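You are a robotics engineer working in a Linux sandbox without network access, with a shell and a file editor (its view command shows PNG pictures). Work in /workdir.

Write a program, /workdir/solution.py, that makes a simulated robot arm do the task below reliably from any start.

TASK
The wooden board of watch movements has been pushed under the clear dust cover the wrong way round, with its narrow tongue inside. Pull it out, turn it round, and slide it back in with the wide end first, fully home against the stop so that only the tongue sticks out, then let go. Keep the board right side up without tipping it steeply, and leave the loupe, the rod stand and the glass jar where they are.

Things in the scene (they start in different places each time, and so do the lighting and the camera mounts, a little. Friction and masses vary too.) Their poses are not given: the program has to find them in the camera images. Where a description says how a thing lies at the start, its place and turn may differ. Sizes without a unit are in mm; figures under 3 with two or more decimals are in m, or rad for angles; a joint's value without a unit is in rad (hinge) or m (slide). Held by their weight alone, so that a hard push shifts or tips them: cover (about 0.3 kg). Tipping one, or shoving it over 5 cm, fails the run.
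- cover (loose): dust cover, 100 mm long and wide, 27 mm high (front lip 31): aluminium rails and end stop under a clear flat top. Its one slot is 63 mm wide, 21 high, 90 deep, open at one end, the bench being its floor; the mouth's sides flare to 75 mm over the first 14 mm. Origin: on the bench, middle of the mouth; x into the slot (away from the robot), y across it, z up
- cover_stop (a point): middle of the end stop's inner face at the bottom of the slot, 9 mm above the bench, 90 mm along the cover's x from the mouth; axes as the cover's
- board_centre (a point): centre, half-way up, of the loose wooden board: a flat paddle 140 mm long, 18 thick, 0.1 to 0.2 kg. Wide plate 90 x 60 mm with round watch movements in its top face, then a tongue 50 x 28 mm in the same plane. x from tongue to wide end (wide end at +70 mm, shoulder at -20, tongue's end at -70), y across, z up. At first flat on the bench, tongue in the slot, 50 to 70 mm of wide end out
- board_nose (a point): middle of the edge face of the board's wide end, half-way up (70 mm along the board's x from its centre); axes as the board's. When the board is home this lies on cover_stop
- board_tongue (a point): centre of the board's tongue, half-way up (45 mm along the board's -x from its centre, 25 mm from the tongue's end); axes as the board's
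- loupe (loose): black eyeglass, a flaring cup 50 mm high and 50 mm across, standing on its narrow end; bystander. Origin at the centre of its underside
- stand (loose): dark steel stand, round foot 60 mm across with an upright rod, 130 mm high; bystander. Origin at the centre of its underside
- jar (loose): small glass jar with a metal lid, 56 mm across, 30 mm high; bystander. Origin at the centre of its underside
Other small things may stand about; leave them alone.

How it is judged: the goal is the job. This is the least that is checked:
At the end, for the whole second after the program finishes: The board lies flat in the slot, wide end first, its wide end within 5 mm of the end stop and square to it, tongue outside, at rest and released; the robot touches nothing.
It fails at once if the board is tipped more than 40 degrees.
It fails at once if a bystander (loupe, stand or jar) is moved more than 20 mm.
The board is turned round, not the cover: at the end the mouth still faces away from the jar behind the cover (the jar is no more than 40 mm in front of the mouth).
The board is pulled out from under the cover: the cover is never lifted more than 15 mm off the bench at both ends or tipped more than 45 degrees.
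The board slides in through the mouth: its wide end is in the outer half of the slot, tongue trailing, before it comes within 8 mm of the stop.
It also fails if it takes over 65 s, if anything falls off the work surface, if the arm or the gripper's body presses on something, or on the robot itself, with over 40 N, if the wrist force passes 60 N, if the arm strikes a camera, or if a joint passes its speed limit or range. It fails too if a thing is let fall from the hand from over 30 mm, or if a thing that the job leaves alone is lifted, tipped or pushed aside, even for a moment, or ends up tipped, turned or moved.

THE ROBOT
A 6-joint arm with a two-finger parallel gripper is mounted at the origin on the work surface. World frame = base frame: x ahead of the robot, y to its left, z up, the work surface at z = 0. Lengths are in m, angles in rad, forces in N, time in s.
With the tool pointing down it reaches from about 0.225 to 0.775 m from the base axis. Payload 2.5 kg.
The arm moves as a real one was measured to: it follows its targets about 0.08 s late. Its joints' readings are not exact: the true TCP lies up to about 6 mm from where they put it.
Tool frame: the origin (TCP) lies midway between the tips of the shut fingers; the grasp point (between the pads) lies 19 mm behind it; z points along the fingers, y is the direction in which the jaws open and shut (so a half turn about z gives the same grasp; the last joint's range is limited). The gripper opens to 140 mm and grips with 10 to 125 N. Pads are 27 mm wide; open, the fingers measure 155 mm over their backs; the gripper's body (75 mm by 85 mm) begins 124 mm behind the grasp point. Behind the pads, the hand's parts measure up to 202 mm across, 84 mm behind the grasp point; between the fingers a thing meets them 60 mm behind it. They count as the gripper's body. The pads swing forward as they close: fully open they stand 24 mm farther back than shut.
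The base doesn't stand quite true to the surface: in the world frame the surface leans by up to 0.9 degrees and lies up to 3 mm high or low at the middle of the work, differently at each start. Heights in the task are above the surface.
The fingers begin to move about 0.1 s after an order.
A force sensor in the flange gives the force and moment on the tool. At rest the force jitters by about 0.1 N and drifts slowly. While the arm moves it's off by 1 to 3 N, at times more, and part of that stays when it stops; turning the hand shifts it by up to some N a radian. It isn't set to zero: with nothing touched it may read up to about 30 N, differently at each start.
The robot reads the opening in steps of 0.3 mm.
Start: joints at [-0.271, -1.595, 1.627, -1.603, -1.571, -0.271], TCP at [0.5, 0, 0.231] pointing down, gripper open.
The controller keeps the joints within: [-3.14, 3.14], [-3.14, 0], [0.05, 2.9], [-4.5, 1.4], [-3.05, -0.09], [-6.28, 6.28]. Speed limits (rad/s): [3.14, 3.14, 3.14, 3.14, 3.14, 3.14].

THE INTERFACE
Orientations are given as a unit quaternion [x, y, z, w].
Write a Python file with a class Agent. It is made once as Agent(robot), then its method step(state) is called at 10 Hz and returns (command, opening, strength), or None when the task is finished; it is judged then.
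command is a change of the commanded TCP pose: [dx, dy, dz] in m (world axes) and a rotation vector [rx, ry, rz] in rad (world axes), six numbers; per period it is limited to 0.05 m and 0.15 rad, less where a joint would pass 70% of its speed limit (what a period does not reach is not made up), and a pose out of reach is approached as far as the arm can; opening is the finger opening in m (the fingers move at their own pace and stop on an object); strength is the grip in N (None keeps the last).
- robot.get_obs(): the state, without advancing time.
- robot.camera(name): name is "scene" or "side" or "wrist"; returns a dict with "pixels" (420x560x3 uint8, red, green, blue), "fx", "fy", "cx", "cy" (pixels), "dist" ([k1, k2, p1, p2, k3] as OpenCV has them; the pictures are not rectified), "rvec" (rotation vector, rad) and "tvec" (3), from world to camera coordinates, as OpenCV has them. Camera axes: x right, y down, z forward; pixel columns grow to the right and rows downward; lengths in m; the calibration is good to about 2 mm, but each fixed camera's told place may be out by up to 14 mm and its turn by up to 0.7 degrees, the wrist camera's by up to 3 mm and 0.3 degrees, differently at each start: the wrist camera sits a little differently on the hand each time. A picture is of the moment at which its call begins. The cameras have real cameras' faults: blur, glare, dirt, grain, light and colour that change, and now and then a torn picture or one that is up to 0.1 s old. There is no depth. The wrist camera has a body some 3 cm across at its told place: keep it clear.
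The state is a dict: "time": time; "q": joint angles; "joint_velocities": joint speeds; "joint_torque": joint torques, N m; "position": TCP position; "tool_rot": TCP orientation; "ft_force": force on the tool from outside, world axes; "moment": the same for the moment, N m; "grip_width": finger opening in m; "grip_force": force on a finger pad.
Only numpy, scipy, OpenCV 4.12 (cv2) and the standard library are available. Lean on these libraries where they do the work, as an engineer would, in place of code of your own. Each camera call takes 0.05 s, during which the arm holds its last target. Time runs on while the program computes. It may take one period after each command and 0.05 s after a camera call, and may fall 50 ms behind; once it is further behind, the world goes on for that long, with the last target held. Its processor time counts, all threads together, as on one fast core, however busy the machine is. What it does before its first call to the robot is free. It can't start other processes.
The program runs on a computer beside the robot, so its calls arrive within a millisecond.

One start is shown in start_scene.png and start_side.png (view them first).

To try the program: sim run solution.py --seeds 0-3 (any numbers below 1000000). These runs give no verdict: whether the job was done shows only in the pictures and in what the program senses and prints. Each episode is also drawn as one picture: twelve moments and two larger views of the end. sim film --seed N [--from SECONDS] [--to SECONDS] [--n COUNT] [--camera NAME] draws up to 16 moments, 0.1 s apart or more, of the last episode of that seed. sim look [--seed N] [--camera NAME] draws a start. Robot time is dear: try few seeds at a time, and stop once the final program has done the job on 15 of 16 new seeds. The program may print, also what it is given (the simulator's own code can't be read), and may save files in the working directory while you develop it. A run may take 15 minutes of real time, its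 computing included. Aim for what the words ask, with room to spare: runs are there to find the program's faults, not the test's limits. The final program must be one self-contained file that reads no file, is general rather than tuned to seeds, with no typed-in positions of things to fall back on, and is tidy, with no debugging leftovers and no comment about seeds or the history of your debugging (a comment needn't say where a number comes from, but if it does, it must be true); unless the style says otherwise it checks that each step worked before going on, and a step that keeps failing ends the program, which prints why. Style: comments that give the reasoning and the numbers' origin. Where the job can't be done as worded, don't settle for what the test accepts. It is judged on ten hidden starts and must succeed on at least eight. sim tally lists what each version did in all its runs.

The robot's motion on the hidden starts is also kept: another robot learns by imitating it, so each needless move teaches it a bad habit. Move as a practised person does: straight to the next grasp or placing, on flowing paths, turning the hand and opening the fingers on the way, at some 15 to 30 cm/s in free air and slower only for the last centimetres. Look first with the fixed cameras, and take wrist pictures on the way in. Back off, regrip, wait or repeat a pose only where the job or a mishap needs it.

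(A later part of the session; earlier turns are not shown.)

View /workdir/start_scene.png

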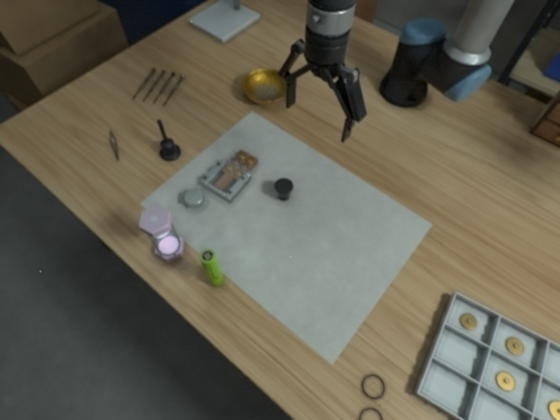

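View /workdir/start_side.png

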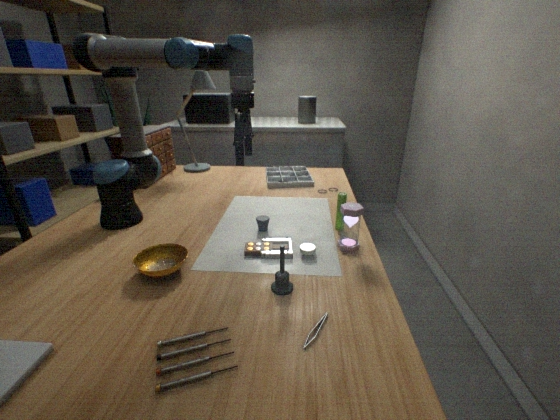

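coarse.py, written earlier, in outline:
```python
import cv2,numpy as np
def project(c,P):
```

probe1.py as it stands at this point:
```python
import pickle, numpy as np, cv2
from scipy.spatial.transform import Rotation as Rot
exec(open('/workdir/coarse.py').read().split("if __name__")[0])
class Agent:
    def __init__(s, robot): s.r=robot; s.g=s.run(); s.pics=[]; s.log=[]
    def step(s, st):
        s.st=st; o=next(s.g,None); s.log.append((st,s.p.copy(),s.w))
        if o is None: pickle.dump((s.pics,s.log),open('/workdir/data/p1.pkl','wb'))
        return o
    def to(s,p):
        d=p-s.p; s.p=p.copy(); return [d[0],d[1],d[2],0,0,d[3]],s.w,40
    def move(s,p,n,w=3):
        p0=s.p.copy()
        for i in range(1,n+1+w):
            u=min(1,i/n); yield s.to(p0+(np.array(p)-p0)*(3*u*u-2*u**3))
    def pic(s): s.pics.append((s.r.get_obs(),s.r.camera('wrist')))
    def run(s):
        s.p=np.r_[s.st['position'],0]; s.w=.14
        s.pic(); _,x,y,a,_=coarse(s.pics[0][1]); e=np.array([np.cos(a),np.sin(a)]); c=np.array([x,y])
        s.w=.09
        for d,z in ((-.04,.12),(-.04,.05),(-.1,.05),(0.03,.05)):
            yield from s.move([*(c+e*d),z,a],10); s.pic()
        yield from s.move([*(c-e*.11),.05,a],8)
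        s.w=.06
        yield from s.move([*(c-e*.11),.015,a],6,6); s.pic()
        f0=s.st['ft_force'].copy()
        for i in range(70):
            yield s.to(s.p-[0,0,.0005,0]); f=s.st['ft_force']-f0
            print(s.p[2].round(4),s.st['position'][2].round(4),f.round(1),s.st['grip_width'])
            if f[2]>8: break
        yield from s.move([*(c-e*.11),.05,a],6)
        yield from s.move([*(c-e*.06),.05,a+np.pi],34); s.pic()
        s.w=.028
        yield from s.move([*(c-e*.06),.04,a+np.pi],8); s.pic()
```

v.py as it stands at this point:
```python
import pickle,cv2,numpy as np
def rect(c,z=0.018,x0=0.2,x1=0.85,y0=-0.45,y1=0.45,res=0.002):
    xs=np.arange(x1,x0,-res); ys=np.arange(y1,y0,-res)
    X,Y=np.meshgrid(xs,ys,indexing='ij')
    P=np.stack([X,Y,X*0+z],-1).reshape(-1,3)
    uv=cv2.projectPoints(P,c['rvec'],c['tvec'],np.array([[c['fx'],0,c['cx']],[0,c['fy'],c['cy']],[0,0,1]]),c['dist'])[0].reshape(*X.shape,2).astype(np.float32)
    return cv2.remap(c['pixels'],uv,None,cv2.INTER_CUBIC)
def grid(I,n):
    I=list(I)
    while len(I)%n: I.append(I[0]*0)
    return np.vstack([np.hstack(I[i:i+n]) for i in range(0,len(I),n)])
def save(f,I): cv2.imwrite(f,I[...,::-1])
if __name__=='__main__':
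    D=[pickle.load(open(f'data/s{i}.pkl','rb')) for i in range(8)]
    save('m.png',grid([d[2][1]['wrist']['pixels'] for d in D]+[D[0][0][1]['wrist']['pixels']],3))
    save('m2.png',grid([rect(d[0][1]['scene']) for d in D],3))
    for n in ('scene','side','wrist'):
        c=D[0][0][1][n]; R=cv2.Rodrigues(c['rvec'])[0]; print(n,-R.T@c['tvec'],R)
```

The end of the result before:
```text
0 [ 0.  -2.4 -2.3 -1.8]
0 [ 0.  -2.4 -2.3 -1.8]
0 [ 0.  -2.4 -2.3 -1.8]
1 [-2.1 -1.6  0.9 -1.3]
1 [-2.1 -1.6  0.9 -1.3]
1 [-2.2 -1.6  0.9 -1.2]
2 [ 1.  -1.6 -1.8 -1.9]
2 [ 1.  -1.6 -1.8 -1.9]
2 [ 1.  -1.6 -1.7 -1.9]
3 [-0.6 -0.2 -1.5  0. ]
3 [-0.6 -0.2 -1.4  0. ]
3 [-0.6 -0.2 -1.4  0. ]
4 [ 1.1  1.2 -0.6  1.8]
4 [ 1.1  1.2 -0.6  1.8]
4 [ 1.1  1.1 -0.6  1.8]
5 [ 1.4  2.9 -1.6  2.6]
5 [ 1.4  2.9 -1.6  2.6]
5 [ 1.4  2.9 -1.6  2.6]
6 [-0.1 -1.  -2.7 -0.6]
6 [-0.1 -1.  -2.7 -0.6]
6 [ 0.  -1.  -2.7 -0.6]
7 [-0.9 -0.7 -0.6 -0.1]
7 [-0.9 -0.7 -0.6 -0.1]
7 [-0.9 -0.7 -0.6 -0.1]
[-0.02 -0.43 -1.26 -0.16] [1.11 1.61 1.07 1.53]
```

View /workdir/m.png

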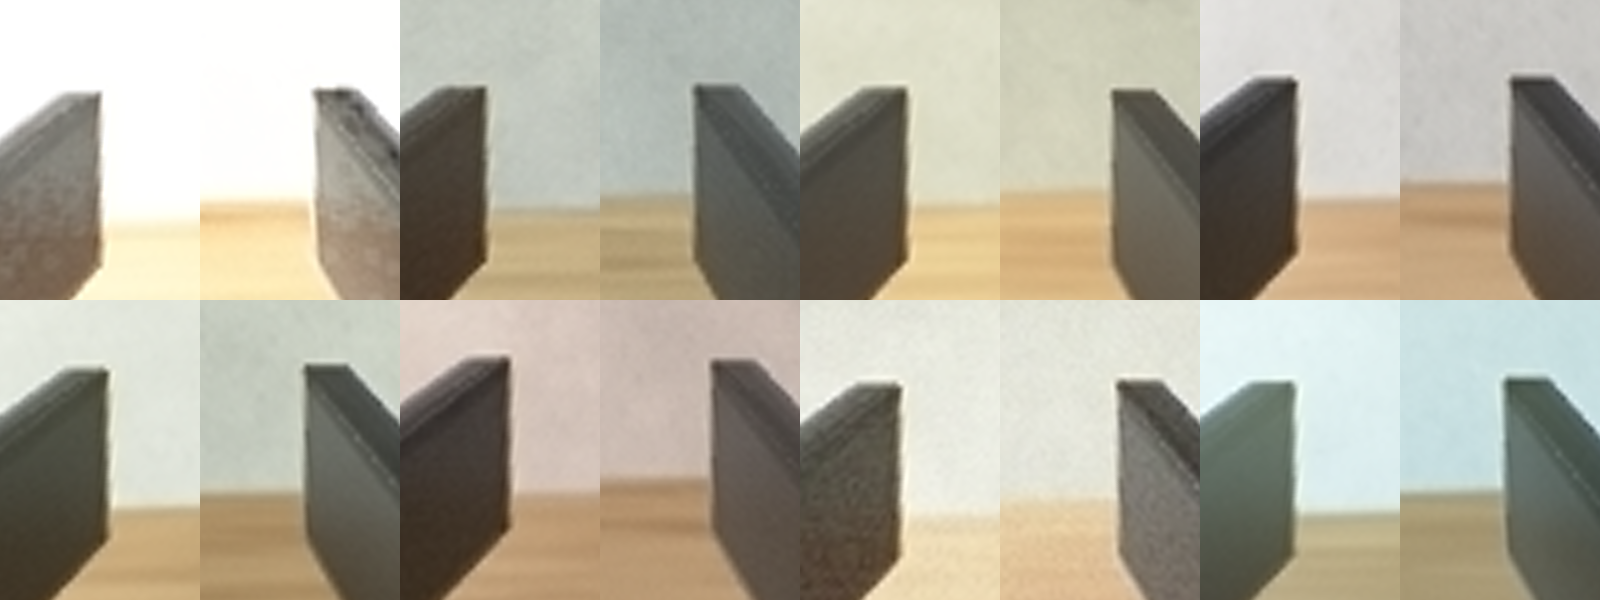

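```bash
cd /workdir; cat > m2.py <<'E'
from v import *; from coarse import *
from scipy.spatial.transform import Rotation as Rot
from scipy.optimize import least_squares
from scipy.ndimage import map_coordinates, gaussian_filter1d
np.set_printoptions(suppress=True,precision=2,linewidth=200)
P,L=pickle.load(open('data/p1.pkl','rb'))
def proj(k,X,m):
    st,c=P[k]; R=Rot.from_quat(st['tool_rot']).as_matrix()
    T=(X-st['position'])@R; T=T@Rot.from_rotvec([0,0,m[3]]).as_matrix().T+m[:3]
    return project(c,T@R.T+st['position'])
st=P[0][0]; R=Rot.from_quat(st['tool_rot']).as_matrix(); W=lambda T:np.array(T)@R.T+st['position']
obs=project(P[0][1],W([[.0133,-.0706,-.024],[.0135,.0714,-.024]]))
m=least_squares(lambda m:(proj(0,W([[.0135,-.07,-.024],[.0135,.07,-.024]]),m)-obs).ravel(),np.zeros(4)).x; print(m*1e3)
def patch(k,o,a,z,xs,ys):
    X,Y=np.meshgrid(xs,ys,indexing='ij'); Q=np.stack([o[0]+X*np.cos(a)-Y*np.sin(a),o[1]+X*np.sin(a)+Y*np.cos(a),X*0+z],-1)
    return cv2.remap(P[k][1]['pixels'],proj(k,Q,m).astype('f4'),None,cv2.INTER_CUBIC),Q
px=np.array([[368,633],[764,637],[362,363],[770,364],[502,759],[632,761],[502,873],[630,875],[503,980],[629,982]])/4+[120,0]-.375
X0=[np.r_[least_squares(lambda p:proj(2,np.r_[p,z],m)-u,[.6,-.1]).x,z] for u,z in zip(px,[.024]*4+[.016]*6)]
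out=[]
for j,X in enumerate(X0):
    U={}
    for k in range(6):
        u=proj(k,X,m)
        if u[1]<12: continue
        n=60 if j<4 else 135; g=np.arange(-n,n+1)*1e-4; r=np.hypot(*np.meshgrid(g,g))
        T=(r>.0038)*1. if j<4 else -(1-((r-.0113)/.0009)**2)*np.exp(-((r-.0113)/.0009)**2/2)
        g=np.arange(-n-40,n+41)*1e-4
        I,Q=patch(k,X,0,X[2],g,g); S=cv2.matchTemplate(np.log(I.mean(2)+10).astype('f4'),T.astype('f4'),cv2.TM_CCOEFF_NORMED)
        i=np.unravel_index(S.argmax(),S.shape); U[k]=proj(k,Q[i[0]+n,i[1]+n],m)
    r=least_squares(lambda p:np.concatenate([proj(k,p,m)-u for k,u in U.items()]),X); out.append(r.x); print(r.x*1e3,r.fun)
out=np.array(out); d=out[0]+out[2]-out[1]-out[3]; a=np.arctan2(-d[0],d[1]); print(a)
o=out[:2].mean(0); Rz=Rot.from_rotvec([0,0,a]).as_matrix(); print((out-o)@Rz*1e3)
zs=out[:4,2].mean(); ims=[]
for k,z in((2,zs-.006),(4,zs-.006),(3,zs-.009)):
    I,_=patch(k,o,a,z,np.arange(.085,-.11,-.0002),np.arange(.06,-.06,-.0002))
    for x in range(-100,81,10):
        r=int((85-x)*5); cv2.line(I,(0,r),(40,r),(255,0,0),1); cv2.line(I,(290,r),(310,r),(255,0,0),1);cv2.putText(I,str(x),(0,r-2),0,.4,(0,0,255))
    ims.append(I)
save('m.png',grid(ims,3))
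E
python3 m2.py
```

View /workdir/m.png

```text
[ 0.85  0.66 -2.82 -1.41]
[597.31 -70.95  24.98] [ 0.88  2.39 -0.28  0.12 -0.5  -0.43  0.41 -0.07 -1.22 -0.48  0.85 -0.46]
[ 603.32 -153.1    24.49] [ 0.8   2.29 -0.29  0.06 -0.41 -0.53  0.39 -0.11 -0.93 -0.47  0.62 -0.3 ]
[652.5  -67.2   26.54] [ 1.09  2.18 -0.22  0.08 -0.16 -0.48  0.83 -0.11 -1.12 -0.75]
[ 658.45 -149.17   26.72] [ 0.94  2.17 -0.12  0.07 -0.14 -0.53  0.62 -0.25 -0.87 -0.6 ]
[571.49 -99.05  14.54] [ 0.76  2.17 -0.28  0.21 -0.39 -0.37  0.44 -0.16 -1.15 -0.39  0.72 -0.49]
[ 573.43 -128.23   14.39] [ 0.84  2.17 -0.29  0.11 -0.33 -0.38  0.39 -0.13 -1.09 -0.43  0.63 -0.44]
[ 545.17 -100.69   13.88] [ 0.74  2.23 -0.3   0.21 -0.39 -0.42  0.44 -0.16 -1.15 -0.22  0.74 -0.62]
[ 547.02 -129.91   13.59] [ 0.79  2.25 -0.25  0.21 -0.38 -0.44  0.46 -0.21 -1.04 -0.29  0.58 -0.54]
[ 519.22 -102.34   13.92] [ 0.74  2.16 -0.28  0.31 -0.38 -0.32  0.45 -0.3  -1.21 -0.14  0.73 -0.68]
[ 521.11 -131.47   13.44] [ 0.78  2.17 -0.29  0.19 -0.44 -0.3   0.4  -0.27 -0.97 -0.2   0.64 -0.62]
0.07274800339502478
[[ -0.01  41.18   0.25]
 [  0.01 -41.18  -0.25]
 [ 55.3   40.91   1.8 ]
 [ 55.28 -41.27   1.99]
 [-27.81  15.03 -10.19]
 [-28.   -14.21 -10.35]
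 [-54.18  15.31 -10.86]
 [-54.45 -13.97 -11.15]
 [-80.17  15.55 -10.81]
 [-80.41 -13.63 -11.29]]
```

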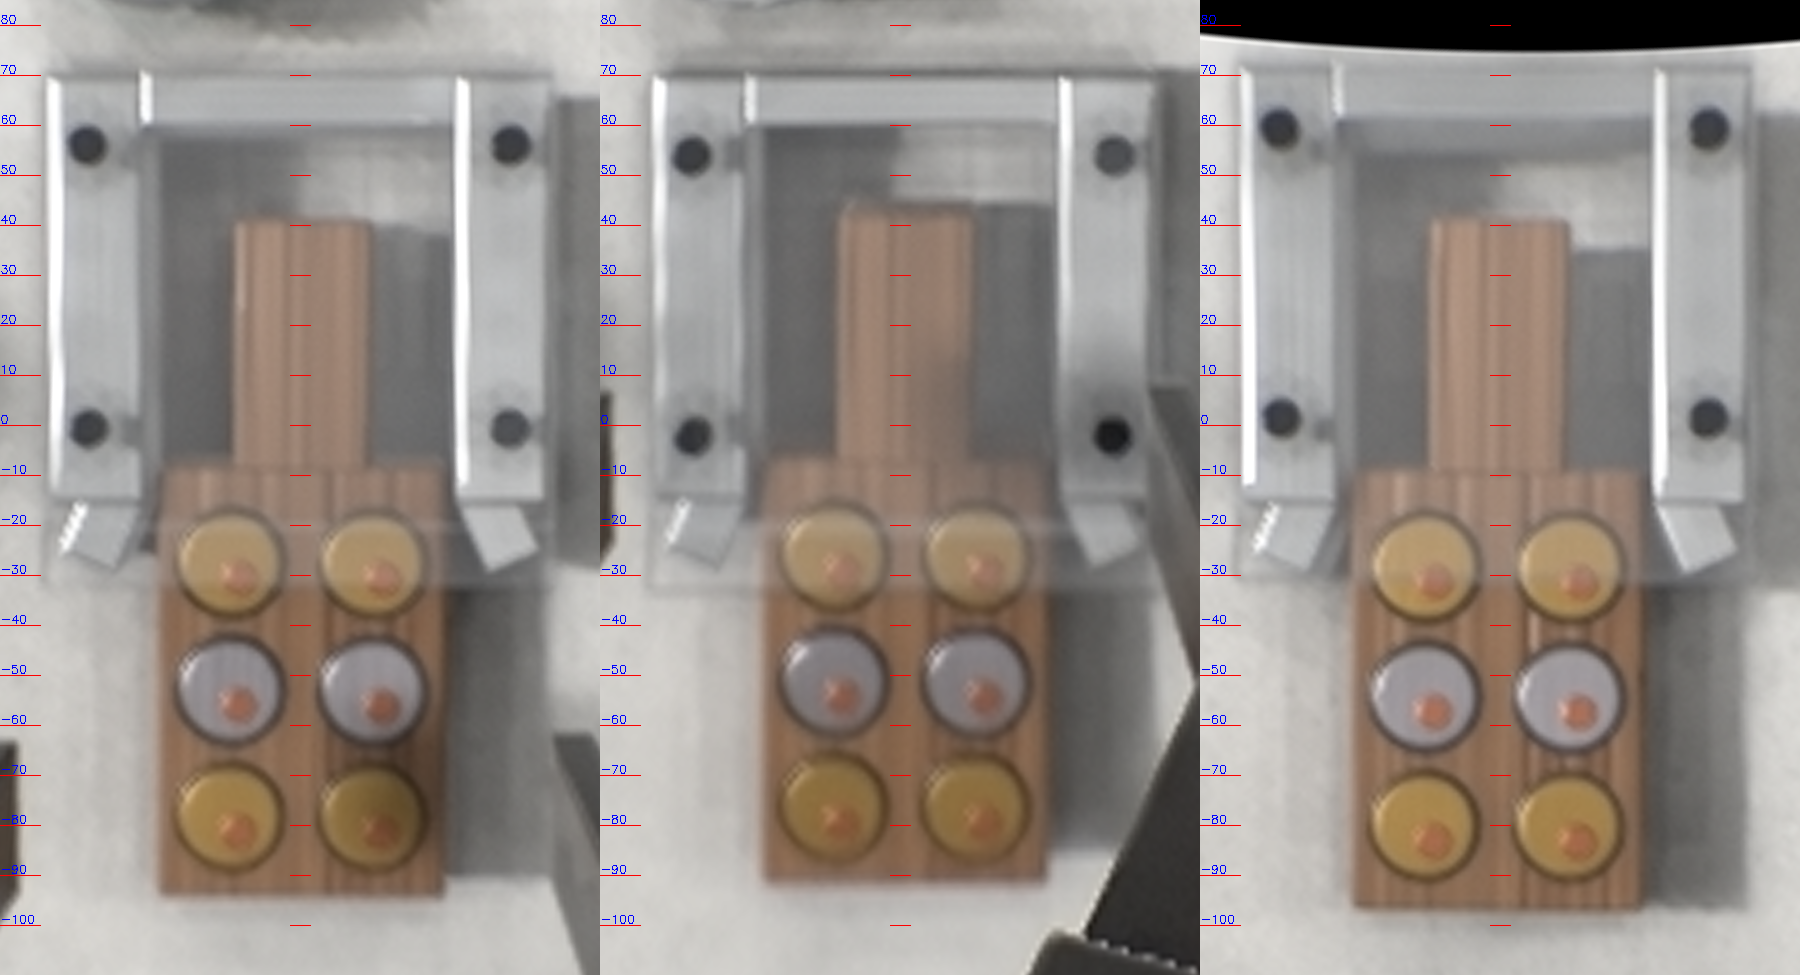

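```bash
cd /workdir; sed -i 's/^out=\[\]/out=[];OBS=[]/; s/out.append(r.x);/out.append(r.x); OBS.append(U);/' m2.py; cat > m3.py <<'E'
exec(open('m2.py').read())
def model(q):
    sx,ry,rx,bx,by,ba,dz=q
    S=np.array([[.03,.0415,.027],[.03,-.0415,.027],[.03+sx,.0415,.027],[.03+sx,-.0415,.027]])
    B=np.array([[i*rx,j*ry,0] for i in(1,0,-1) for j in(1,-1)])@Rot.from_rotvec([0,0,ba]).as_matrix().T+[bx,by,.027-dz]
    return np.r_[S,B]
tf=lambda X,p:X@Rot.from_rotvec(p[:3]).as_matrix().T+p[3:]
def res(v):
    M=model(v[:7]); V=v[7:].reshape(6,6)
    return np.concatenate([proj(k,tf(M[j],V[k]),m)-u for j,U in enumerate(OBS) for k,u in U.items()])
r=least_squares(res,np.r_[.056,.015,.027,-.024,0,0,.009,[0,0,a,.57,-.114,0]*6],x_scale='jac')
print('fit',r.x[:7]*1e3,r.fun.std()); V=r.x[7:].reshape(6,6); print(V*1e3)
zb=.027-r.x[6]
def prof(k,z,axis,ts,us):
    T,U=np.meshgrid(ts,us); Q=np.stack([T,U,T*0+z] if axis==0 else [U,T,T*0+z],-1)
    I=cv2.remap(P[k][1]['pixels'].astype('f4'),proj(k,tf(Q,V[k]),m).astype('f4'),None,cv2.INTER_CUBIC).mean(0)
    return ts[np.linalg.norm(gaussian_filter1d(I,4,axis=0,order=1),axis=1).argmax()]*1e3
w=np.arange(-.004,.004,.0001); bx=r.x[3]; ls=np.linspace
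for k in range(1,6):
    print(k,'nose,shoulder,tongue',np.array([prof(k,zb,0,w+bx-.045,ls(-.02,.02)),prof(k,zb,0,w+bx+.045,ls(.018,.027)),prof(k,zb,0,w+bx+.095,ls(-.01,.01))])-bx*1e3,
     'sides',np.array([prof(k,zb,1,w+s*.03,ls(bx-.04,bx)) for s in(1,-1)]),'stop,back,rail',np.array([prof(k,zb+.003,0,w+.09,ls(.01,.025)),prof(k,zb+.003,0,w+.1,ls(.035,.045)),prof(k,zb+.003,0,w+.014,ls(-.05,-.045))]))
E
python3 m3.py | tail -12
```

```text
fit [ 55.77  14.75  26.52 -24.96   0.63  -9.66   9.7 ] 0.06556068502557391
[[   1.66  -29.15   72.99  574.6  -113.76   -7.21]
 [   4.38  -28.88   72.19  571.17 -114.22   -5.96]
 [   9.12  -25.87   72.86  570.61 -114.21   -5.07]
 [   5.25  -27.48   72.4   571.31 -113.51   -4.75]
 [   7.21  -24.61   73.02  569.71 -114.99   -5.74]
 [   3.6   -29.84   72.38  571.17 -113.43   -4.22]]
1 nose,shoulder,tongue [-43.7  45.5  97.6] sides [ 29.9 -28.3] stop,back,rail [90.7 99.4 15.1]
2 nose,shoulder,tongue [-43.2  45.7  97.7] sides [ 29.9 -29.7] stop,back,rail [91.2 99.3 14.9]
3 nose,shoulder,tongue [-44.1  45.8  96.3] sides [ 29.8 -28.5] stop,back,rail [ 90.6 101.2  14.3]
4 nose,shoulder,tongue [-42.5  46.6  96.4] sides [ 29.9 -27.9] stop,back,rail [ 91.1 100.2  14.7]
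5 nose,shoulder,tongue [-44.1  45.6  96.3] sides [ 29.5 -28.4] stop,back,rail [86.  96.  14.4]
```

```bash
cd /workdir; cat > solution.py <<'E'
"""Turn the board of watch movements round and slide it home under its dust cover.

1. Find the board with the scene camera; refine with wrist pictures on the way in.
2. Grip the wide end, then pull out, half turn and set down before the mouth in one move.
3. Draw the fingers back along the board, narrow them behind the tongue and slide it home.
   Pushed, the board stays flat on the leaning bench and can line itself up in the slot;
   clamped in the stiff arm it would press on the bench or steer the light cover aside.
4. Rise, and check in a last picture that it is home.

Units are m, rad, N and s. A "place" is (x, y, z, yaw) of the TCP in the cover's frame:
origin on the bench in the middle of the mouth, x into the slot, z up from the bench.
"""
import cv2
import numpy as np
from scipy.ndimage import convolve1d, gaussian_filter1d, map_coordinates
from scipy.optimize import least_squares
from scipy.spatial.transform import Rotation

cv2.setNumThreads(1)  # the time of all threads counts, so more of them gain nothing

# Sizes from the task description.
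BOARD_LENGTH, BOARD_THICKNESS = 0.140, 0.018
PLATE_LENGTH, PLATE_WIDTH, TONGUE_WIDTH = 0.090, 0.060, 0.028
SLOT_DEPTH = 0.090
TYPICAL_OUT = 0.060  # 50 to 70 mm of the wide end stick out at first
PAD_HALF, FULL_OPEN = 0.0135, 0.140

# Marks, triangulated from wrist pictures and checked against the sizes above: the cover's
# four black screws (cover frame) and the dark rims of the six movements (board frame).
SCREWS = np.array([[x, y, 0.0275] for x in (0.030, 0.0858) for y in (-0.0415, 0.0415)])
RIMS = np.array([[0.025 + x, y, 0.018] for x in (-0.0265, 0, 0.0265) for y in (-0.01475, 0.01475)])
SCREW_RADIUS, RIM_RADIUS = 0.0038, 0.0113

# The hand.
GRIP = 40.0            # twenty times the heaviest board's weight, so it cannot droop in the pads
OPEN_PLATE = 0.082     # 11 mm to spare on each side of the plate
OPEN_TONGUE = 0.046    # 9 mm to spare on each side of the tongue
OPEN_PUSH = 0.014      # both pads bear on the 28 mm tongue, far enough apart to keep it square
TIP_HEIGHT = 0.008     # fingertips above the bench, leaving 10 mm of pad on the board's side
LIP_GAP = 0.008        # kept between the mouth and the pads, or the board while it is carried
CARRY_HEIGHT = 0.012   # enough for the tongue's end to clear the leaning bench in the turn
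HIGH_CARRY = 0.065     # over the 50 mm loupe, if neither side has room for the turn
LOOK_HEIGHT = 0.090    # from here the turned hand's camera sees all the screws
FORCE_LIMIT = 25.0     # sliding takes a few N; the run fails at 60 N
HOME_GAP, HOME_SKEW = 0.003, np.radians(3)  # the task allows 5 mm; the slot's play allows 2.3 deg

# Motion.
PERIOD = 0.1
FAST, SLIDE, SLOW = 0.28, 0.15, 0.05  # in free air; along the slot; at a contact
TURN_RATE = 1.45                      # just under the controller's 0.15 rad a period
BLEND = 0.4                           # time over which corners, starts and stops are rounded
TOOL_DOWN = np.diag([1.0, -1.0, -1.0, 1.0])


class Failure(Exception):
    """A step did not work, and trying it again is of no use or not safe."""


# ---------------------------------------------------------------------------- geometry

def frame(position, rotvec=(0, 0, 0)):
    pose = np.eye(4)
    pose[:3, :3], pose[:3, 3] = Rotation.from_rotvec(rotvec).as_matrix(), position
    return pose


def flat(x, y, z=0.0, yaw=0.0):
    return frame((x, y, z), (0, 0, yaw))


def apply(pose, points):
    return np.asarray(points) @ pose[:3, :3].T + pose[:3, 3]


def rotvec_of(pose):
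    return Rotation.from_matrix(pose[:3, :3]).as_rotvec()


def yaw_of(pose):
    return np.arctan2(pose[1, 0], pose[0, 0])


def tool_pose(state):
    return frame(state["position"], Rotation.from_quat(state["tool_rot"]).as_rotvec())


def nose_of(board):
    return apply(board, (BOARD_LENGTH / 2, 0, 0))


def tip_setback(opening):
    """How far the fingertips stand behind the TCP: they swing on an arc, 24 mm at full opening."""
    return 0.024 * (opening / FULL_OPEN) ** 2


def route(start, legs):
    """One place per period along the legs [(place, speed), ...], smoothed so that it flows."""
    places = np.array([start] + [place for place, _ in legs], float)
    steps = np.diff(places, axis=0)
    spans = np.maximum(np.linalg.norm(steps[:, :3], axis=1) / [speed for _, speed in legs],
                       np.abs(steps[:, 3]) / TURN_RATE)
    knots = np.r_[0, np.cumsum(spans)]
    fine = 10  # samples per period, for the smoothing
    periods = int(np.ceil((knots[-1] + BLEND) / PERIOD))
    times = np.linspace(-BLEND / 2, knots[-1] + BLEND / 2, periods * fine + 1)
    path = np.column_stack([np.interp(times, knots, column) for column in places.T])
    window = np.hanning(round(BLEND / PERIOD * fine) + 1)
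    return convolve1d(path, window / window.sum(), axis=0, mode="nearest")[fine::fine]


# ---------------------------------------------------------------------------- seeing

class View:
    """A picture with its calibration; `extrinsic` takes world to camera coordinates."""

    def __init__(self, shot):
        self.pixels = shot["pixels"].astype(np.float32)
        # In logarithms, light level and tint are mere offsets; the 10 tames the grain in the dark.
        self.log = np.log(self.pixels + 10)
        self.matrix = np.array([[shot["fx"], 0, shot["cx"]], [0, shot["fy"], shot["cy"]], [0, 0, 1]])
        self.dist = np.asarray(shot["dist"], float)
        self.extrinsic = frame(shot["tvec"], shot["rvec"])

    def project(self, pose, points):
        """Pixels of points given in the frame `pose`."""
        seen = apply(self.extrinsic @ pose, points)
        pixels, _ = cv2.projectPoints(seen.reshape(-1, 3), np.zeros(3), np.zeros(3),
                                      self.matrix, self.dist)
        return pixels.reshape(*seen.shape[:-1], 2)

    def plan(self, pose, corner, size, cell):
        """Log picture from straight above; columns run along pose's x from `corner`, rows along y."""
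        plane = self.extrinsic @ pose @ frame(corner)
        homography = plane[:3, [0, 1, 3]] * [cell, cell, 1]
        maps = cv2.initUndistortRectifyMap(self.matrix, self.dist, np.linalg.inv(homography), np.eye(3),
                                           [round(side / cell) + 1 for side in size], cv2.CV_32FC1)
        return cv2.remap(self.log, *maps, cv2.INTER_CUBIC, borderMode=cv2.BORDER_REPLICATE)


def find_board(view, centre, reach):
    """Rough world pose of the board within `reach` of `centre`, or None.

    It is a warm-coloured paddle amid grey rails and mat, its tongue pointing away from the robot.
    """
    cell, half = 0.003, 31
    margin = np.add(reach, half * cell)
    plan = view.plan(np.eye(4), (*np.subtract(centre, margin), BOARD_THICKNESS), 2 * margin, cell)
    warmth = plan[..., 0] - plan[..., 2]
    y, x = np.mgrid[-half:half + 1, -half:half + 1] * cell
    best, pose = 0.62, None  # in sample pictures the board scored about 0.8, other things about 0.5
    for yaw in np.radians(np.arange(125, 236, 5)):
        along, across = x * np.cos(yaw) + y * np.sin(yaw), np.abs(y * np.cos(yaw) - x * np.sin(yaw))
        width = np.where(along > BOARD_LENGTH / 2 - PLATE_LENGTH, PLATE_WIDTH, TONGUE_WIDTH)
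        shape = (np.abs(along) < BOARD_LENGTH / 2) & (across < width / 2)
        mask = np.float32((np.abs(along) < 0.085) & (across < 0.048))  # as wide as the cover
        template = np.float32(shape - shape.sum() / mask.sum()) * mask
        match, total, squares = (cv2.matchTemplate(image, kernel, cv2.TM_CCORR) for image, kernel
                                 in ((warmth, template), (warmth, mask), (warmth ** 2, mask)))
        # Normalised correlation, with a floor under the contrast so that bare bench scores low.
        spread = squares - total ** 2 / mask.sum() + mask.sum() * 0.03 ** 2
        _, score, _, peak = cv2.minMaxLoc(match / np.sqrt(spread) / np.linalg.norm(template))
        if score > best:
            best, pose = score, flat(*(np.subtract(centre, reach) + np.multiply(peak, cell)), 0, yaw)
    return pose


def screw_shade(radius):
    """A dark disc."""
    return np.tanh((radius - SCREW_RADIUS) / 0.0008)


def rim_shade(radius):
    """A thin dark line, lighter on both sides."""
    off = (radius - RIM_RADIUS) / 0.0011
    return (off ** 2 - 1) * np.exp(-off ** 2 / 2)


# Places, shade by radius, half size of the template, least correlation that counts as seen.
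COVER_MARKS = (SCREWS, screw_shade, 0.006, 0.65)
BOARD_MARKS = (RIMS, rim_shade, 0.014, 0.20)


def find_marks(view, pose, marks):
    """Find round marks near where `pose` puts them, within 15 mm and 8 degrees.

    Returns, for those seen, their places on the thing and where they appear in the frame `pose`.
    """
    points, shade, extent, least = marks
    cell, reach, play = 0.0005, 30, 5  # reach of the pattern and play of one mark in it, in cells
    half = round(extent / cell)
    margin = 0.028 + extent  # holds reach, play and the turn of the pattern
    corner = points.min(0) - (margin, margin, 0)
    grey = view.plan(pose, corner, np.ptp(points, axis=0)[:2] + 2 * margin, cell).mean(2)
    template = shade(np.hypot(*np.mgrid[-half:half + 1, -half:half + 1]) * cell)
    response = cv2.matchTemplate(grey, np.float32(template), cv2.TM_CCOEFF_NORMED)
    origin = corner + (half * cell, half * cell, 0)

    def around(image, spot, size):
        return image[spot[1] - size:spot[1] + size + 1, spot[0] - size:spot[0] + size + 1]

    # Place the whole pattern first, so that a speck of dirt cannot pass for a mark.
    widened = cv2.dilate(response, np.ones((5, 5)))
    middle, trials = points.mean(0), []
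    for yaw in np.radians(np.arange(-8, 9, 2)):
        turned = apply(flat(*middle, yaw), points - middle)
        spots = np.rint((turned - origin)[:, :2] / cell).astype(int)
        votes = sum(around(widened, spot, reach) + around(response, spot, reach) for spot in spots)
        _, score, _, peak = cv2.minMaxLoc(votes)
        trials.append((score, spots + peak - reach))

    known, found = [], []
    for point, spot in zip(points, max(trials, key=lambda trial: trial[0])[1]):
        _, score, _, peak = cv2.minMaxLoc(around(response, spot, play))
        if score > least and 0 < min(peak) and max(peak) < 2 * play:
            spot = spot + peak - play
            top = around(response, spot, 1)
            vertex = [(a - c) / (2 * (a - 2 * b + c) - 1e-9) for a, b, c in (top[1], top[:, 1])]
            known.append(point)
            found.append(origin + np.r_[spot + vertex, 0] * cell)
    return np.reshape(known, (-1, 3)), np.reshape(found, (-1, 3))


def locate(view, cover, board):
    """Refine the cover's world pose and the board's pose in the cover's frame; None if unsure.

    Both lie on the bench, so their marks also give its height and lean.
    """
    screws, screws_seen = find_marks(view, cover, COVER_MARKS)
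    rims, rims_seen = find_marks(view, cover @ board, BOARD_MARKS)
    if len(screws) < 3 or len(rims) < 4:
        return None
    pixels = np.r_[view.project(cover, screws_seen), view.project(cover @ board, rims_seen)]

    def poses(change):
        return cover @ frame(change[:3], change[3:6]), board @ flat(*change[6:8], 0, change[8])

    def misfit(change):
        new_cover, new_board = poses(change)
        error = view.project(new_cover, np.r_[screws, apply(new_board, rims)]) - pixels
        # The bench is nearly level: 15 mrad of lean weighs as much as 0.15 pixels of noise.
        return np.r_[error.ravel(), 10 * new_cover[:2, 2]]

    fit = least_squares(misfit, np.zeros(9), loss="soft_l1", f_scale=0.3, x_scale="jac", max_nfev=30)
    agree = np.linalg.norm(fit.fun[:-2].reshape(-1, 2), axis=1) < 0.8  # a torn picture fails here
    if agree[:len(screws)].sum() < 3 or agree[len(screws):].sum() < 4:
        return None
    return poses(fit.x)


def mount_correction(view, tool):
    """Shift and turn (tool frame) that make up for the wrist camera's mount error, or None.

    The open fingertips are at a known place, as far from the camera as the board will be, so
    where their inner front corners appear takes the stated 3 mm and 0.3 degrees out of the job.
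    """
    grey = view.pixels.mean(2)
    offsets = np.arange(-0.007, 0.007, 0.0001)

    def edge(first, last, outward):
        """Distance along `outward` from the line first-last to the dark finger's outline."""
        pixels = view.project(tool, np.linspace(first, last, 7)[:, None] + offsets[:, None] * outward)
        profile = map_coordinates(grey, (pixels[..., 1], pixels[..., 0]), order=1).mean(0)
        return offsets[gaussian_filter1d(profile, 5, order=1).argmax()]

    corners, seen, ahead = [], [], np.array([1.0, 0, 0])
    for side in (-1, 1):
        corner = np.array([PAD_HALF, side * FULL_OPEN / 2, -tip_setback(FULL_OPEN)])
        inward = np.array([0, -side, 0])
        spot = corner + inward * edge(corner - 0.015 * ahead, corner - 0.006 * ahead, inward)
        spot = spot + ahead * edge(spot - 0.0045 * inward, spot - 0.0015 * inward, ahead)
        corners.append(corner)
        seen.append(spot)
    pixels = view.project(tool, seen)
    fit = least_squares(lambda fix: (view.project(tool @ flat(*fix), corners) - pixels).ravel(),
                        np.zeros(4))
    plausible = np.all(np.abs(fit.x) < (0.006, 0.006, 0.007, 0.015))  # about twice the stated error
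    return flat(*fit.x) if plausible else None


def room_to_turn(view, cover, pivot, radius):
    """{+1: left, -1: right}: least distance from the tongue's half circle to anything standing."""
    cell, reach = 0.004, 0.24
    corner = np.array([pivot - reach, -reach, 0])
    plan = cv2.GaussianBlur(view.plan(cover, corner, (2 * reach, 2 * reach), cell), (0, 0), 1)
    # Bench is grey mat or warmer wood; a thing is far darker than a shadow, or more colourful.
    shade = plan.mean(2)
    tint = plan - shade[..., None]
    dark = shade < np.median(shade) - 0.6
    vivid = np.linalg.norm(tint - np.median(tint, axis=(0, 1)), axis=2) > 0.6
    free = cv2.distanceTransform(np.uint8(~(dark | vivid)), cv2.DIST_L2, 5) * cell
    # The arc's ends are the same either way round, so only its middle tells the sides apart.
    angles = np.radians(np.arange(45, 150, 5))
    room = {}
    for side in (1, -1):
        spots = (reach + radius * np.array([side * np.sin(angles), np.cos(angles)])) / cell
        room[side] = map_coordinates(free, spots, order=1).min()
    return room


# ---------------------------------------------------------------------------- doing

class Agent:
    """The job is a generator that yields one command each period."""

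    def __init__(self, robot):
        self.robot = robot
        self.state = None
        self.target = None      # commanded TCP pose
        self.place = None       # the same in the cover's frame
        self.opening = FULL_OPEN
        self.mount = np.eye(4)
        self.cover = None       # in the world
        self.board = None       # in the cover's frame
        self.scene = None       # the scene picture, and the cover's pose by that camera
        self.free_force = None  # force reading with nothing touched
        self.job = self.run()

    def step(self, state):
        self.state = state
        try:
            return next(self.job, None)
        except Failure as failure:
            print(f"Stopped: {failure}")
            return None

    def run(self):
        self.target = tool_pose(self.state)
        self.free_force = np.array(self.state["ft_force"])
        yield from self.survey()
        yield from self.grasp()
        yield from self.turn_round()
        yield from self.get_behind_tongue()
        yield from self.slide_home()

    # Moving.

    def command(self, pose):
        """The command that takes the target to `pose`, or towards it within the period's limits."""
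        shift = pose[:3, 3] - self.target[:3, 3]
        turn = rotvec_of(pose @ np.linalg.inv(self.target))
        share = 1 / max(1, np.linalg.norm(shift) / 0.05, np.linalg.norm(turn) / 0.15)
        self.target[:3, :3] = Rotation.from_rotvec(share * turn).as_matrix() @ self.target[:3, :3]
        self.target[:3, 3] += share * shift
        return share * np.r_[shift, turn], self.opening, GRIP

    def go(self, place):
        force = np.linalg.norm(self.state["ft_force"] - self.free_force)
        if force > FORCE_LIMIT:
            raise Failure(f"the hand is blocked ({force:.0f} N)")
        self.place = np.array(place)
        return self.command(self.cover @ flat(*place) @ TOOL_DOWN)

    def move(self, *legs):
        for place in route(self.place, legs):
            yield self.go(place)

    def hold(self, periods=1):
        for _ in range(periods):
            yield np.zeros(6), self.opening, GRIP

    def wait_for(self, done, complaint):
        for _ in range(15):
            if done():
                return
            yield from self.hold()
        raise Failure(complaint)

    def place_of(self, pose):
        """A TCP pose as a place, its yaw within a half turn of the commanded one."""
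        local = np.linalg.inv(self.cover) @ pose @ TOOL_DOWN
        near = 0.0 if self.place is None else self.place[3]
        return np.r_[local[:3, 3], np.unwrap([near, yaw_of(local)])[1]]

    def actual(self):
        return self.place_of(tool_pose(self.state))

    # Looking.

    def wrist_view(self):
        tool = tool_pose(self.robot.get_obs())
        view = View(self.robot.camera("wrist"))
        view.extrinsic = view.extrinsic @ tool @ self.mount @ np.linalg.inv(tool)
        return view

    def sight(self):
        return locate(self.wrist_view(), self.cover, self.board)

    def believe(self, sighting):
        self.cover, self.board = sighting
        self.place = self.place_of(self.target)

    def insist(self, look, complaint):
        """The result of `look`; a picture may be torn or glared, so wait and retake it if need be."""
        for _ in range(6):
            result = look()
            if result is not None:
                return result
            yield from self.hold()
        raise Failure(complaint)

    def cover_shift(self):
        """How the cover has moved in its own frame, or None; two screws in view are enough."""
        known, found = find_marks(self.wrist_view(), self.cover, COVER_MARKS)
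        if len(known) < 2:
            return None
        before, after = ((points[-1] - points[0])[:2] @ (1, 1j) for points in (known, found))
        return flat(*found.mean(0), np.angle(after / before)) @ frame(-known.mean(0))

    # The steps of the job.

    def survey(self):
        """Before moving: find the board, true up the wrist camera, and get a first fix with it."""
        def look_over_bench():
            view = View(self.robot.camera("scene"))
            board = find_board(view, (0.56, 0.0), (0.22, 0.42))  # what the arm can work on
            return None if board is None else (view, board)

        view, board = yield from self.insist(look_over_bench, "the board is not to be seen")
        self.board = flat(BOARD_LENGTH / 2 - TYPICAL_OUT, 0, 0, np.pi)
        self.scene = view, board @ np.linalg.inv(self.board)
        self.mount = yield from self.insist(
            lambda: mount_correction(self.wrist_view(), tool_pose(self.state)),
            "the wrist camera does not show the fingertips")

        # The scene camera's stated errors add up to 30 mm on the bench.
        view = self.wrist_view()
        nearer = find_board(view, board[:2, 3], (0.039, 0.039))
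        cover = (board if nearer is None else nearer) @ np.linalg.inv(self.board)
        self.believe(locate(view, cover, self.board) or (cover, self.board))

    def approach(self):
        """Swoop onto the wide end, as near the mouth, and so the board's balance, as the pads fit."""
        goal = np.array([-LIP_GAP - PAD_HALF, 0, TIP_HEIGHT - tip_setback(PLATE_WIDTH), 0])
        above = goal + (0, 0, 0.015, 0)
        # A Bezier arc that has made over 80% of its way across before it sinks below the top
        # of the 130 mm stand, and that ends straight down.
        bend = np.array([*goal[:2], 0.87 * self.place[2], 0])
        arc = [((1 - u) ** 2 * self.place + 2 * u * (1 - u) * bend + u ** 2 * above, FAST)
               for u in np.linspace(0.1, 1, 10)]
        self.opening = OPEN_PLATE
        heights, latest = [0.13, 0.07], None  # two pictures, the last still well above the cover
        for place in route(self.place, arc + [(goal, 2 * SLOW)]):
            if heights and self.place[2] < heights[0]:
                heights.pop(0)
                sighting = self.sight()
                # An old picture, taken higher up, puts the bench too low. The first fix, from
                # afar, is good to some 6 mm in height, and a near one to 2 mm.
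                floor = latest[0][2, 3] - 0.002 if latest else self.cover[2, 3] - 0.006
                if sighting and sighting[0][2, 3] > floor:
                    latest = sighting
                if not heights and not latest:
                    yield from self.hold(3)
                    self.believe((yield from self.insist(self.sight, "cannot make out the cover")))
                    yield from self.move((goal + (0, 0, 0.035, 0), SLIDE), (goal, 2 * SLOW))
                    return
            if latest:  # ease over to the new fix, so that the path has no kink
                rest = np.linalg.inv(self.cover) @ latest[0]
                self.cover = self.cover @ frame(0.6 * rest[:3, 3], 0.6 * rotvec_of(rest))
                self.board = latest[1]
            yield self.go(place)

    def holding(self):
        return abs(self.state["grip_width"] - PLATE_WIDTH) < 0.004 and self.state["grip_force"] > GRIP / 4

    def grasp(self):
        for _ in range(3):
            yield from self.approach()
            self.opening = PLATE_WIDTH - 0.010
            yield from self.wait_for(lambda: self.state["grip_force"] > GRIP / 4
                                     or self.state["grip_width"] < self.opening + 0.002,
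                                     "the fingers do not close")
            if self.holding():
                # At rest and at its nearest: the fix by which the board is put back.
                self.believe((yield from self.insist(self.sight, "cannot make out the cover")))
                return
            self.opening = OPEN_PLATE
            yield from self.hold(2)
            yield from self.move(((*self.place[:2], LOOK_HEIGHT, 0), FAST))
            yield from self.hold(2)
            self.believe((yield from self.insist(self.sight, "cannot make out the cover")))
        raise Failure("the fingers keep missing the board")

    def plan_turn(self, grip, height):
        """Route from the slot to the turned board's resting place, and the x at which it turns.

        `grip` is the distance from the pads to the nose, `height` the TCP's with the board down.
        """
        tail = BOARD_LENGTH - grip
        pivot = min(-tail - LIP_GAP - 0.002, self.place[0])  # 2 mm for the tongue's corners
        room = room_to_turn(*self.scene, pivot, tail)
        side = max(room, key=room.get)
        carry = height + (CARRY_HEIGHT if room[side] > 0.010 else HIGH_CARRY)
        rest = -grip - LIP_GAP
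        return pivot, route(self.place, [
            # Rise into the middle of the slot's 3 mm of headroom, to rub neither bench nor top.
            ((max(self.place[0] - 0.010, pivot), 0, height + 0.001, 0), SLIDE),
            ((pivot, 0, height + 0.0015, 0), SLIDE),
            ((pivot, 0, carry, side * np.pi / 4), FAST),
            # Come forward again only once the tongue has passed the things beside the cover.
            ((pivot, 0, carry, side * np.pi / 2), FAST),
            ((rest - 0.016, 0, carry, side * 0.85 * np.pi), FAST),
            ((rest, 0, height + 0.005, side * np.pi), FAST),
            # Half a millimetre short of where it was taken up, as the bench is very stiff.
            ((rest, 0, height + 0.0005, side * np.pi), SLOW)])

    def turn_round(self):
        """Pull the board out, turn it, and set it down with its nose just before the mouth."""
        def stayed(shift):
            return shift is not None and np.linalg.norm(shift[:2, 3]) < 0.003

        grip, height = self.place[0] - nose_of(self.board)[0], self.place[2]
        for _ in range(4):
            pivot, places = self.plan_turn(grip, height)
            checked = False
            for place in places:
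                # Before the turn takes hold, see that the cover has not come along.
                if not checked and self.place[0] < pivot + 0.015:
                    checked = stayed(self.cover_shift()) or stayed(self.cover_shift())
                    if not checked:
                        break
                if not self.holding():
                    raise Failure("the board has slipped from the fingers")
                yield self.go(place)
            else:
                self.board = flat(self.place[0] + grip - BOARD_LENGTH / 2, 0)
                return
            yield from self.hold(2)
            shift = yield from self.insist(self.cover_shift, "lost sight of the cover in the pull")
            self.believe((self.cover @ shift, self.board))
        raise Failure("the cover keeps coming along with the board")

    def behind_tongue(self):
        """The place from which the push starts, 6 mm clear of the tongue's end."""
        x, y, _ = apply(self.board, (-BOARD_LENGTH / 2 - PAD_HALF - 0.006, 0, 0))
        return np.array([x, y, TIP_HEIGHT + 0.002, np.copysign(np.pi, self.place[3])])

    def get_behind_tongue(self):
        """Let go, and draw the fingers back along the board, narrowing them as the board narrows."""
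        self.opening = OPEN_PLATE
        yield from self.wait_for(lambda: self.state["grip_width"] > PLATE_WIDTH + 0.002,
                                 "the fingers do not let go")
        shoulder = nose_of(self.board)[0] - PLATE_LENGTH
        goal = self.behind_tongue()
        for place in route(self.place, [(goal, FAST)]):
            if self.actual()[0] < shoulder - PAD_HALF:
                self.opening = OPEN_TONGUE
            if self.place[0] < goal[0] + 0.002:  # the arm catches up while the fingers get going
                self.opening = OPEN_PUSH
            yield self.go(place)

    def slide_home(self):
        """Push the board to the stop, lift the hand clear and look; push again if it is short."""
        # The cover slides at about the force sensor's error, so the stop cannot be felt. Go by
        # the fix instead, and only 0.5 mm beyond it, since the jar may stand close behind.
        end = SLOT_DEPTH - BOARD_LENGTH - PAD_HALF + 0.0005
        for tries_left in (2, 1, 0):
            self.opening = OPEN_PUSH
            yield from self.wait_for(lambda: self.state["grip_width"] < TONGUE_WIDTH - 0.003,
                                     "the fingers do not close behind the tongue")
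            start, _, height, yaw = self.behind_tongue()
            touch = min(start + 0.008, end)
            push = route(self.place, [((touch, 0, height, yaw), SLOW),
                                      ((max(end - 0.010, touch), 0, height, yaw), SLIDE),
                                      ((end, 0, height, yaw), SLOW)])
            for place in push:
                yield self.go(place)
            self.board = flat(SLOT_DEPTH - BOARD_LENGTH / 2, 0)

            # Come off the tongue backwards, so that the pads do not drag it up.
            for place in route(self.place, [((end - 0.008, 0, height + 0.004, yaw), 2 * SLOW),
                                            ((end - 0.008, 0, 0.035, yaw), FAST),
                                            ((end + 0.015, 0, LOOK_HEIGHT, yaw), FAST)]):
                if place[2] > 0.03:
                    self.opening = FULL_OPEN  # out of the camera's way
                yield self.go(place)
            yield from self.hold()
            self.believe((yield from self.insist(self.sight, "cannot see whether the board is home")))
            gap, skew = SLOT_DEPTH - nose_of(self.board)[0], yaw_of(self.board)
            report = f"{1000 * gap:.1f} mm from the stop and {np.degrees(skew):.1f} degrees off square"
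            if gap < HOME_GAP and abs(skew) < HOME_SKEW:
                print(f"The board is home: seen {report}")
                return
            if not tries_left:
                raise Failure(f"the board stays {report}")
            self.opening = OPEN_PUSH
            goal = self.behind_tongue()
            yield from self.move((goal + (0, 0, 0.03, 0), SLIDE), (goal, 2 * SLOW))
E
cat > t1.py <<'E'
from v import *; from solution import *; import time,glob
np.set_printoptions(suppress=True,precision=1,linewidth=200)
for i in range(8):
    d=pickle.load(open(f'data/s{i}.pkl','rb'))
    for k in range(2):
        t=time.time(); st=d[k][0]; sv=View(d[k][1]['scene']); b=find_board(sv,(.56,0),(.22,.42)); t1=time.time()
        w=View(d[k][1]['wrist']); T=tool_pose(st); m=mount_correction(w,T); w.extrinsic=w.extrinsic@T@m@np.linalg.inv(T)
        b2=find_board(w,b[:2,3],(.039,.039)); B=flat(.01,0,0,np.pi); t2=time.time(); r=locate(w,b2@np.linalg.inv(B),B); t3=time.time()
        print(i,m[:3,3]*1e3,None if r is None else (r[0][:3,3]*1e3,rotvec_of(r[0])*1e3,nose_of(r[1])*1e3),{k:round(v*1e3) for k,v in room_to_turn(sv,b@np.linalg.inv(B),-.115,.105).items()},np.diff([t,t1,t2,t3])*1e3)
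E
python3 t1.py
cat > mk.sh <<'E'
cat solution.py hook.py > dev.py
E
cat > hook.py <<'E'

import pickle, hashlib
np.set_printoptions(suppress=True,precision=1,linewidth=200)
_A=Agent
class _R:
    def __init__(s,r): s.r=r; s.shots=[]
    def get_obs(s): return s.r.get_obs()
    def camera(s,n):
        o=s.r.get_obs(); c=s.r.camera(n); s.shots.append((n,o,c,s.a.mount,s.a.cover,s.a.board)); return c
class Agent(_A):
    def __init__(s,r): super().__init__(_R(r)); s.robot.a=s; s.L=[]
    def sight(s):
        r=super().sight()
        print('sight t=%.2f z=%.0f'%(s.state['time'],s.state['position'][2]*1e3),*([None] if r is None else (r[0][:3,3]*1e3,'n',r[0][:2,2]*1e3,'yaw %.2f'%np.degrees(yaw_of(r[0])),'nose',nose_of(r[1])[:2]*1e3,'%.1f'%np.degrees(yaw_of(r[1]))))); return r
    def cover_shift(s):
        r=super().cover_shift(); print('shift t=%.2f'%s.state['time'],None if r is None else (r[:2,3]*1e3,round(float(np.degrees(yaw_of(r))),2))); return r
    def plan_turn(s,*a):
        r=super().plan_turn(*a); print('turn',r[1][-1][3].round(2),'maxz',r[1][:,2].max().round(3)); return r
    def step(s,st):
        o=super().step(st); s.L.append((st,s.place,s.opening))
        if o is None:
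            f='/workdir/data/r_%s.pkl'%hashlib.md5(s.robot.shots[0][2]['pixels'].tobytes()).hexdigest()[:6]
            pickle.dump((s.robot.shots,s.L),open(f,'wb')); print(f,'mount',s.mount[:3,3]*1e3)
        return o
E
```

```text
0 [-1.   1.5 -3.2] (array([620.9,  62.1,  -1. ]), array([  10.6,  -14.1, -325.3]), array([-57.4,   0.9,   0. ])) {1: 89, -1: 122} [53.9 42.8 23.3]
0 [-1.   1.5 -3.2] (array([620.9,  62.1,  -1. ]), array([  10.7,  -13.6, -325.2]), array([-57.4,   0.9,   0. ])) {1: 89, -1: 43} [48.1 41.6 21.9]
1 [-0.8 -1.3 -1.8] (array([557.3, 234.4,  -4.3]), array([ -5.5,  -3.7, 329. ]), array([-65.4,  -0.1,   0. ])) {1: 82, -1: 79} [47.1 41.7 23.7]
1 [-0.9 -1.3 -1.7] (array([557.3, 234.5,  -4.1]), array([ -5.5,  -3.7, 329. ]), array([-65.4,  -0.1,   0. ])) {1: 82, -1: 79} [47.1 40.5 21.9]
2 [-1.4  1.5 -1.1] (array([ 537.9, -150.4,   -6.7]), array([  -2.3,  -12. , -270.2]), array([-61. ,   1.5,   0. ])) {1: 53, -1: 65} [47.6 44.6 22.7]
2 [-1.4  1.5 -1.1] (array([ 537.8, -150.4,   -6.8]), array([  -2.5,  -11.4, -270.9]), array([-61. ,   1.5,   0. ])) {1: 53, -1: 65} [45.9 39.3 20.8]
3 [ 0.9  0.7 -3. ] (array([ 574.5, -113.9,   -8.2]), array([ -4.4, -21.7,  70.8]), array([-70.,   1.,   0.])) {1: 62, -1: 68} [48.9 39.3 22.6]
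3 [ 0.9  0.7 -2.8] (array([ 574.5, -113.9,   -8. ]), array([ -4. , -20.8,  70.9]), array([-69.9,   1.1,   0. ])) {1: 62, -1: 68} [48.5 43.3 22.2]
4 [1.3 0.8 0.7] (array([663.8,   5.1,  -0.5]), array([   5.4,   -4.6, -277.6]), array([-60.9,   1. ,   0. ])) {1: 71, -1: 43} [51.8 40.2 16.6]
4 [1.2 0.9 0.7] (array([663.9,   5. ,  -0.6]), array([   4.4,   -4.7, -278.4]), array([-60.9,   1. ,   0. ])) {1: 98, -1: 47} [46.6 39.8 16.2]
5 [ 2.8  1.5 -0.3] (array([536. ,  81.6,  -3.7]), array([   5.9,   -9.6, -134.7]), array([-70.3,   0.8,   0. ])) {1: 109, -1: 44} [46.8 40.  20.9]
5 [ 2.8  1.5 -0.3] (array([536. ,  81.5,  -3.6]), array([   5.3,   -9.2, -134.6]), array([-70.3,   0.9,   0. ])) {1: 97, -1: 50} [45.8 38.8 21.9]
6 [ 0.5  1.7 -3.9] (array([569.3, -41.1,  -1.5]), array([  1.9,  -5.9, -73.1]), array([-54.3,   0.8,   0. ])) {1: 62, -1: 60} [46.5 39.9 23.7]
6 [ 0.5  1.7 -3.9] (array([569.3, -41.1,  -1.3]), array([  2.7,  -5.4, -72.9]), array([-54.2,   0.9,   0. ])) {1: 62, -1: 61} [47.1 40.1 23.2]
7 [ 0.3  0.1 -2.1] (array([587.5, -13.9,  -2.7]), array([   3.9,  -13.1, -178.5]), array([-66.4,   0.7,   0. ])) {1: 79, -1: 60} [46.4 39.5 23.7]
7 [ 0.3  0.1 -2.1] (array([587.5, -13.9,  -2.8]), array([   2.7,  -12.7, -178.6]), array([-66.4,   0.7,   0. ])) {1: 79, -1: 60} [47.6 40.5 22.8]
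```

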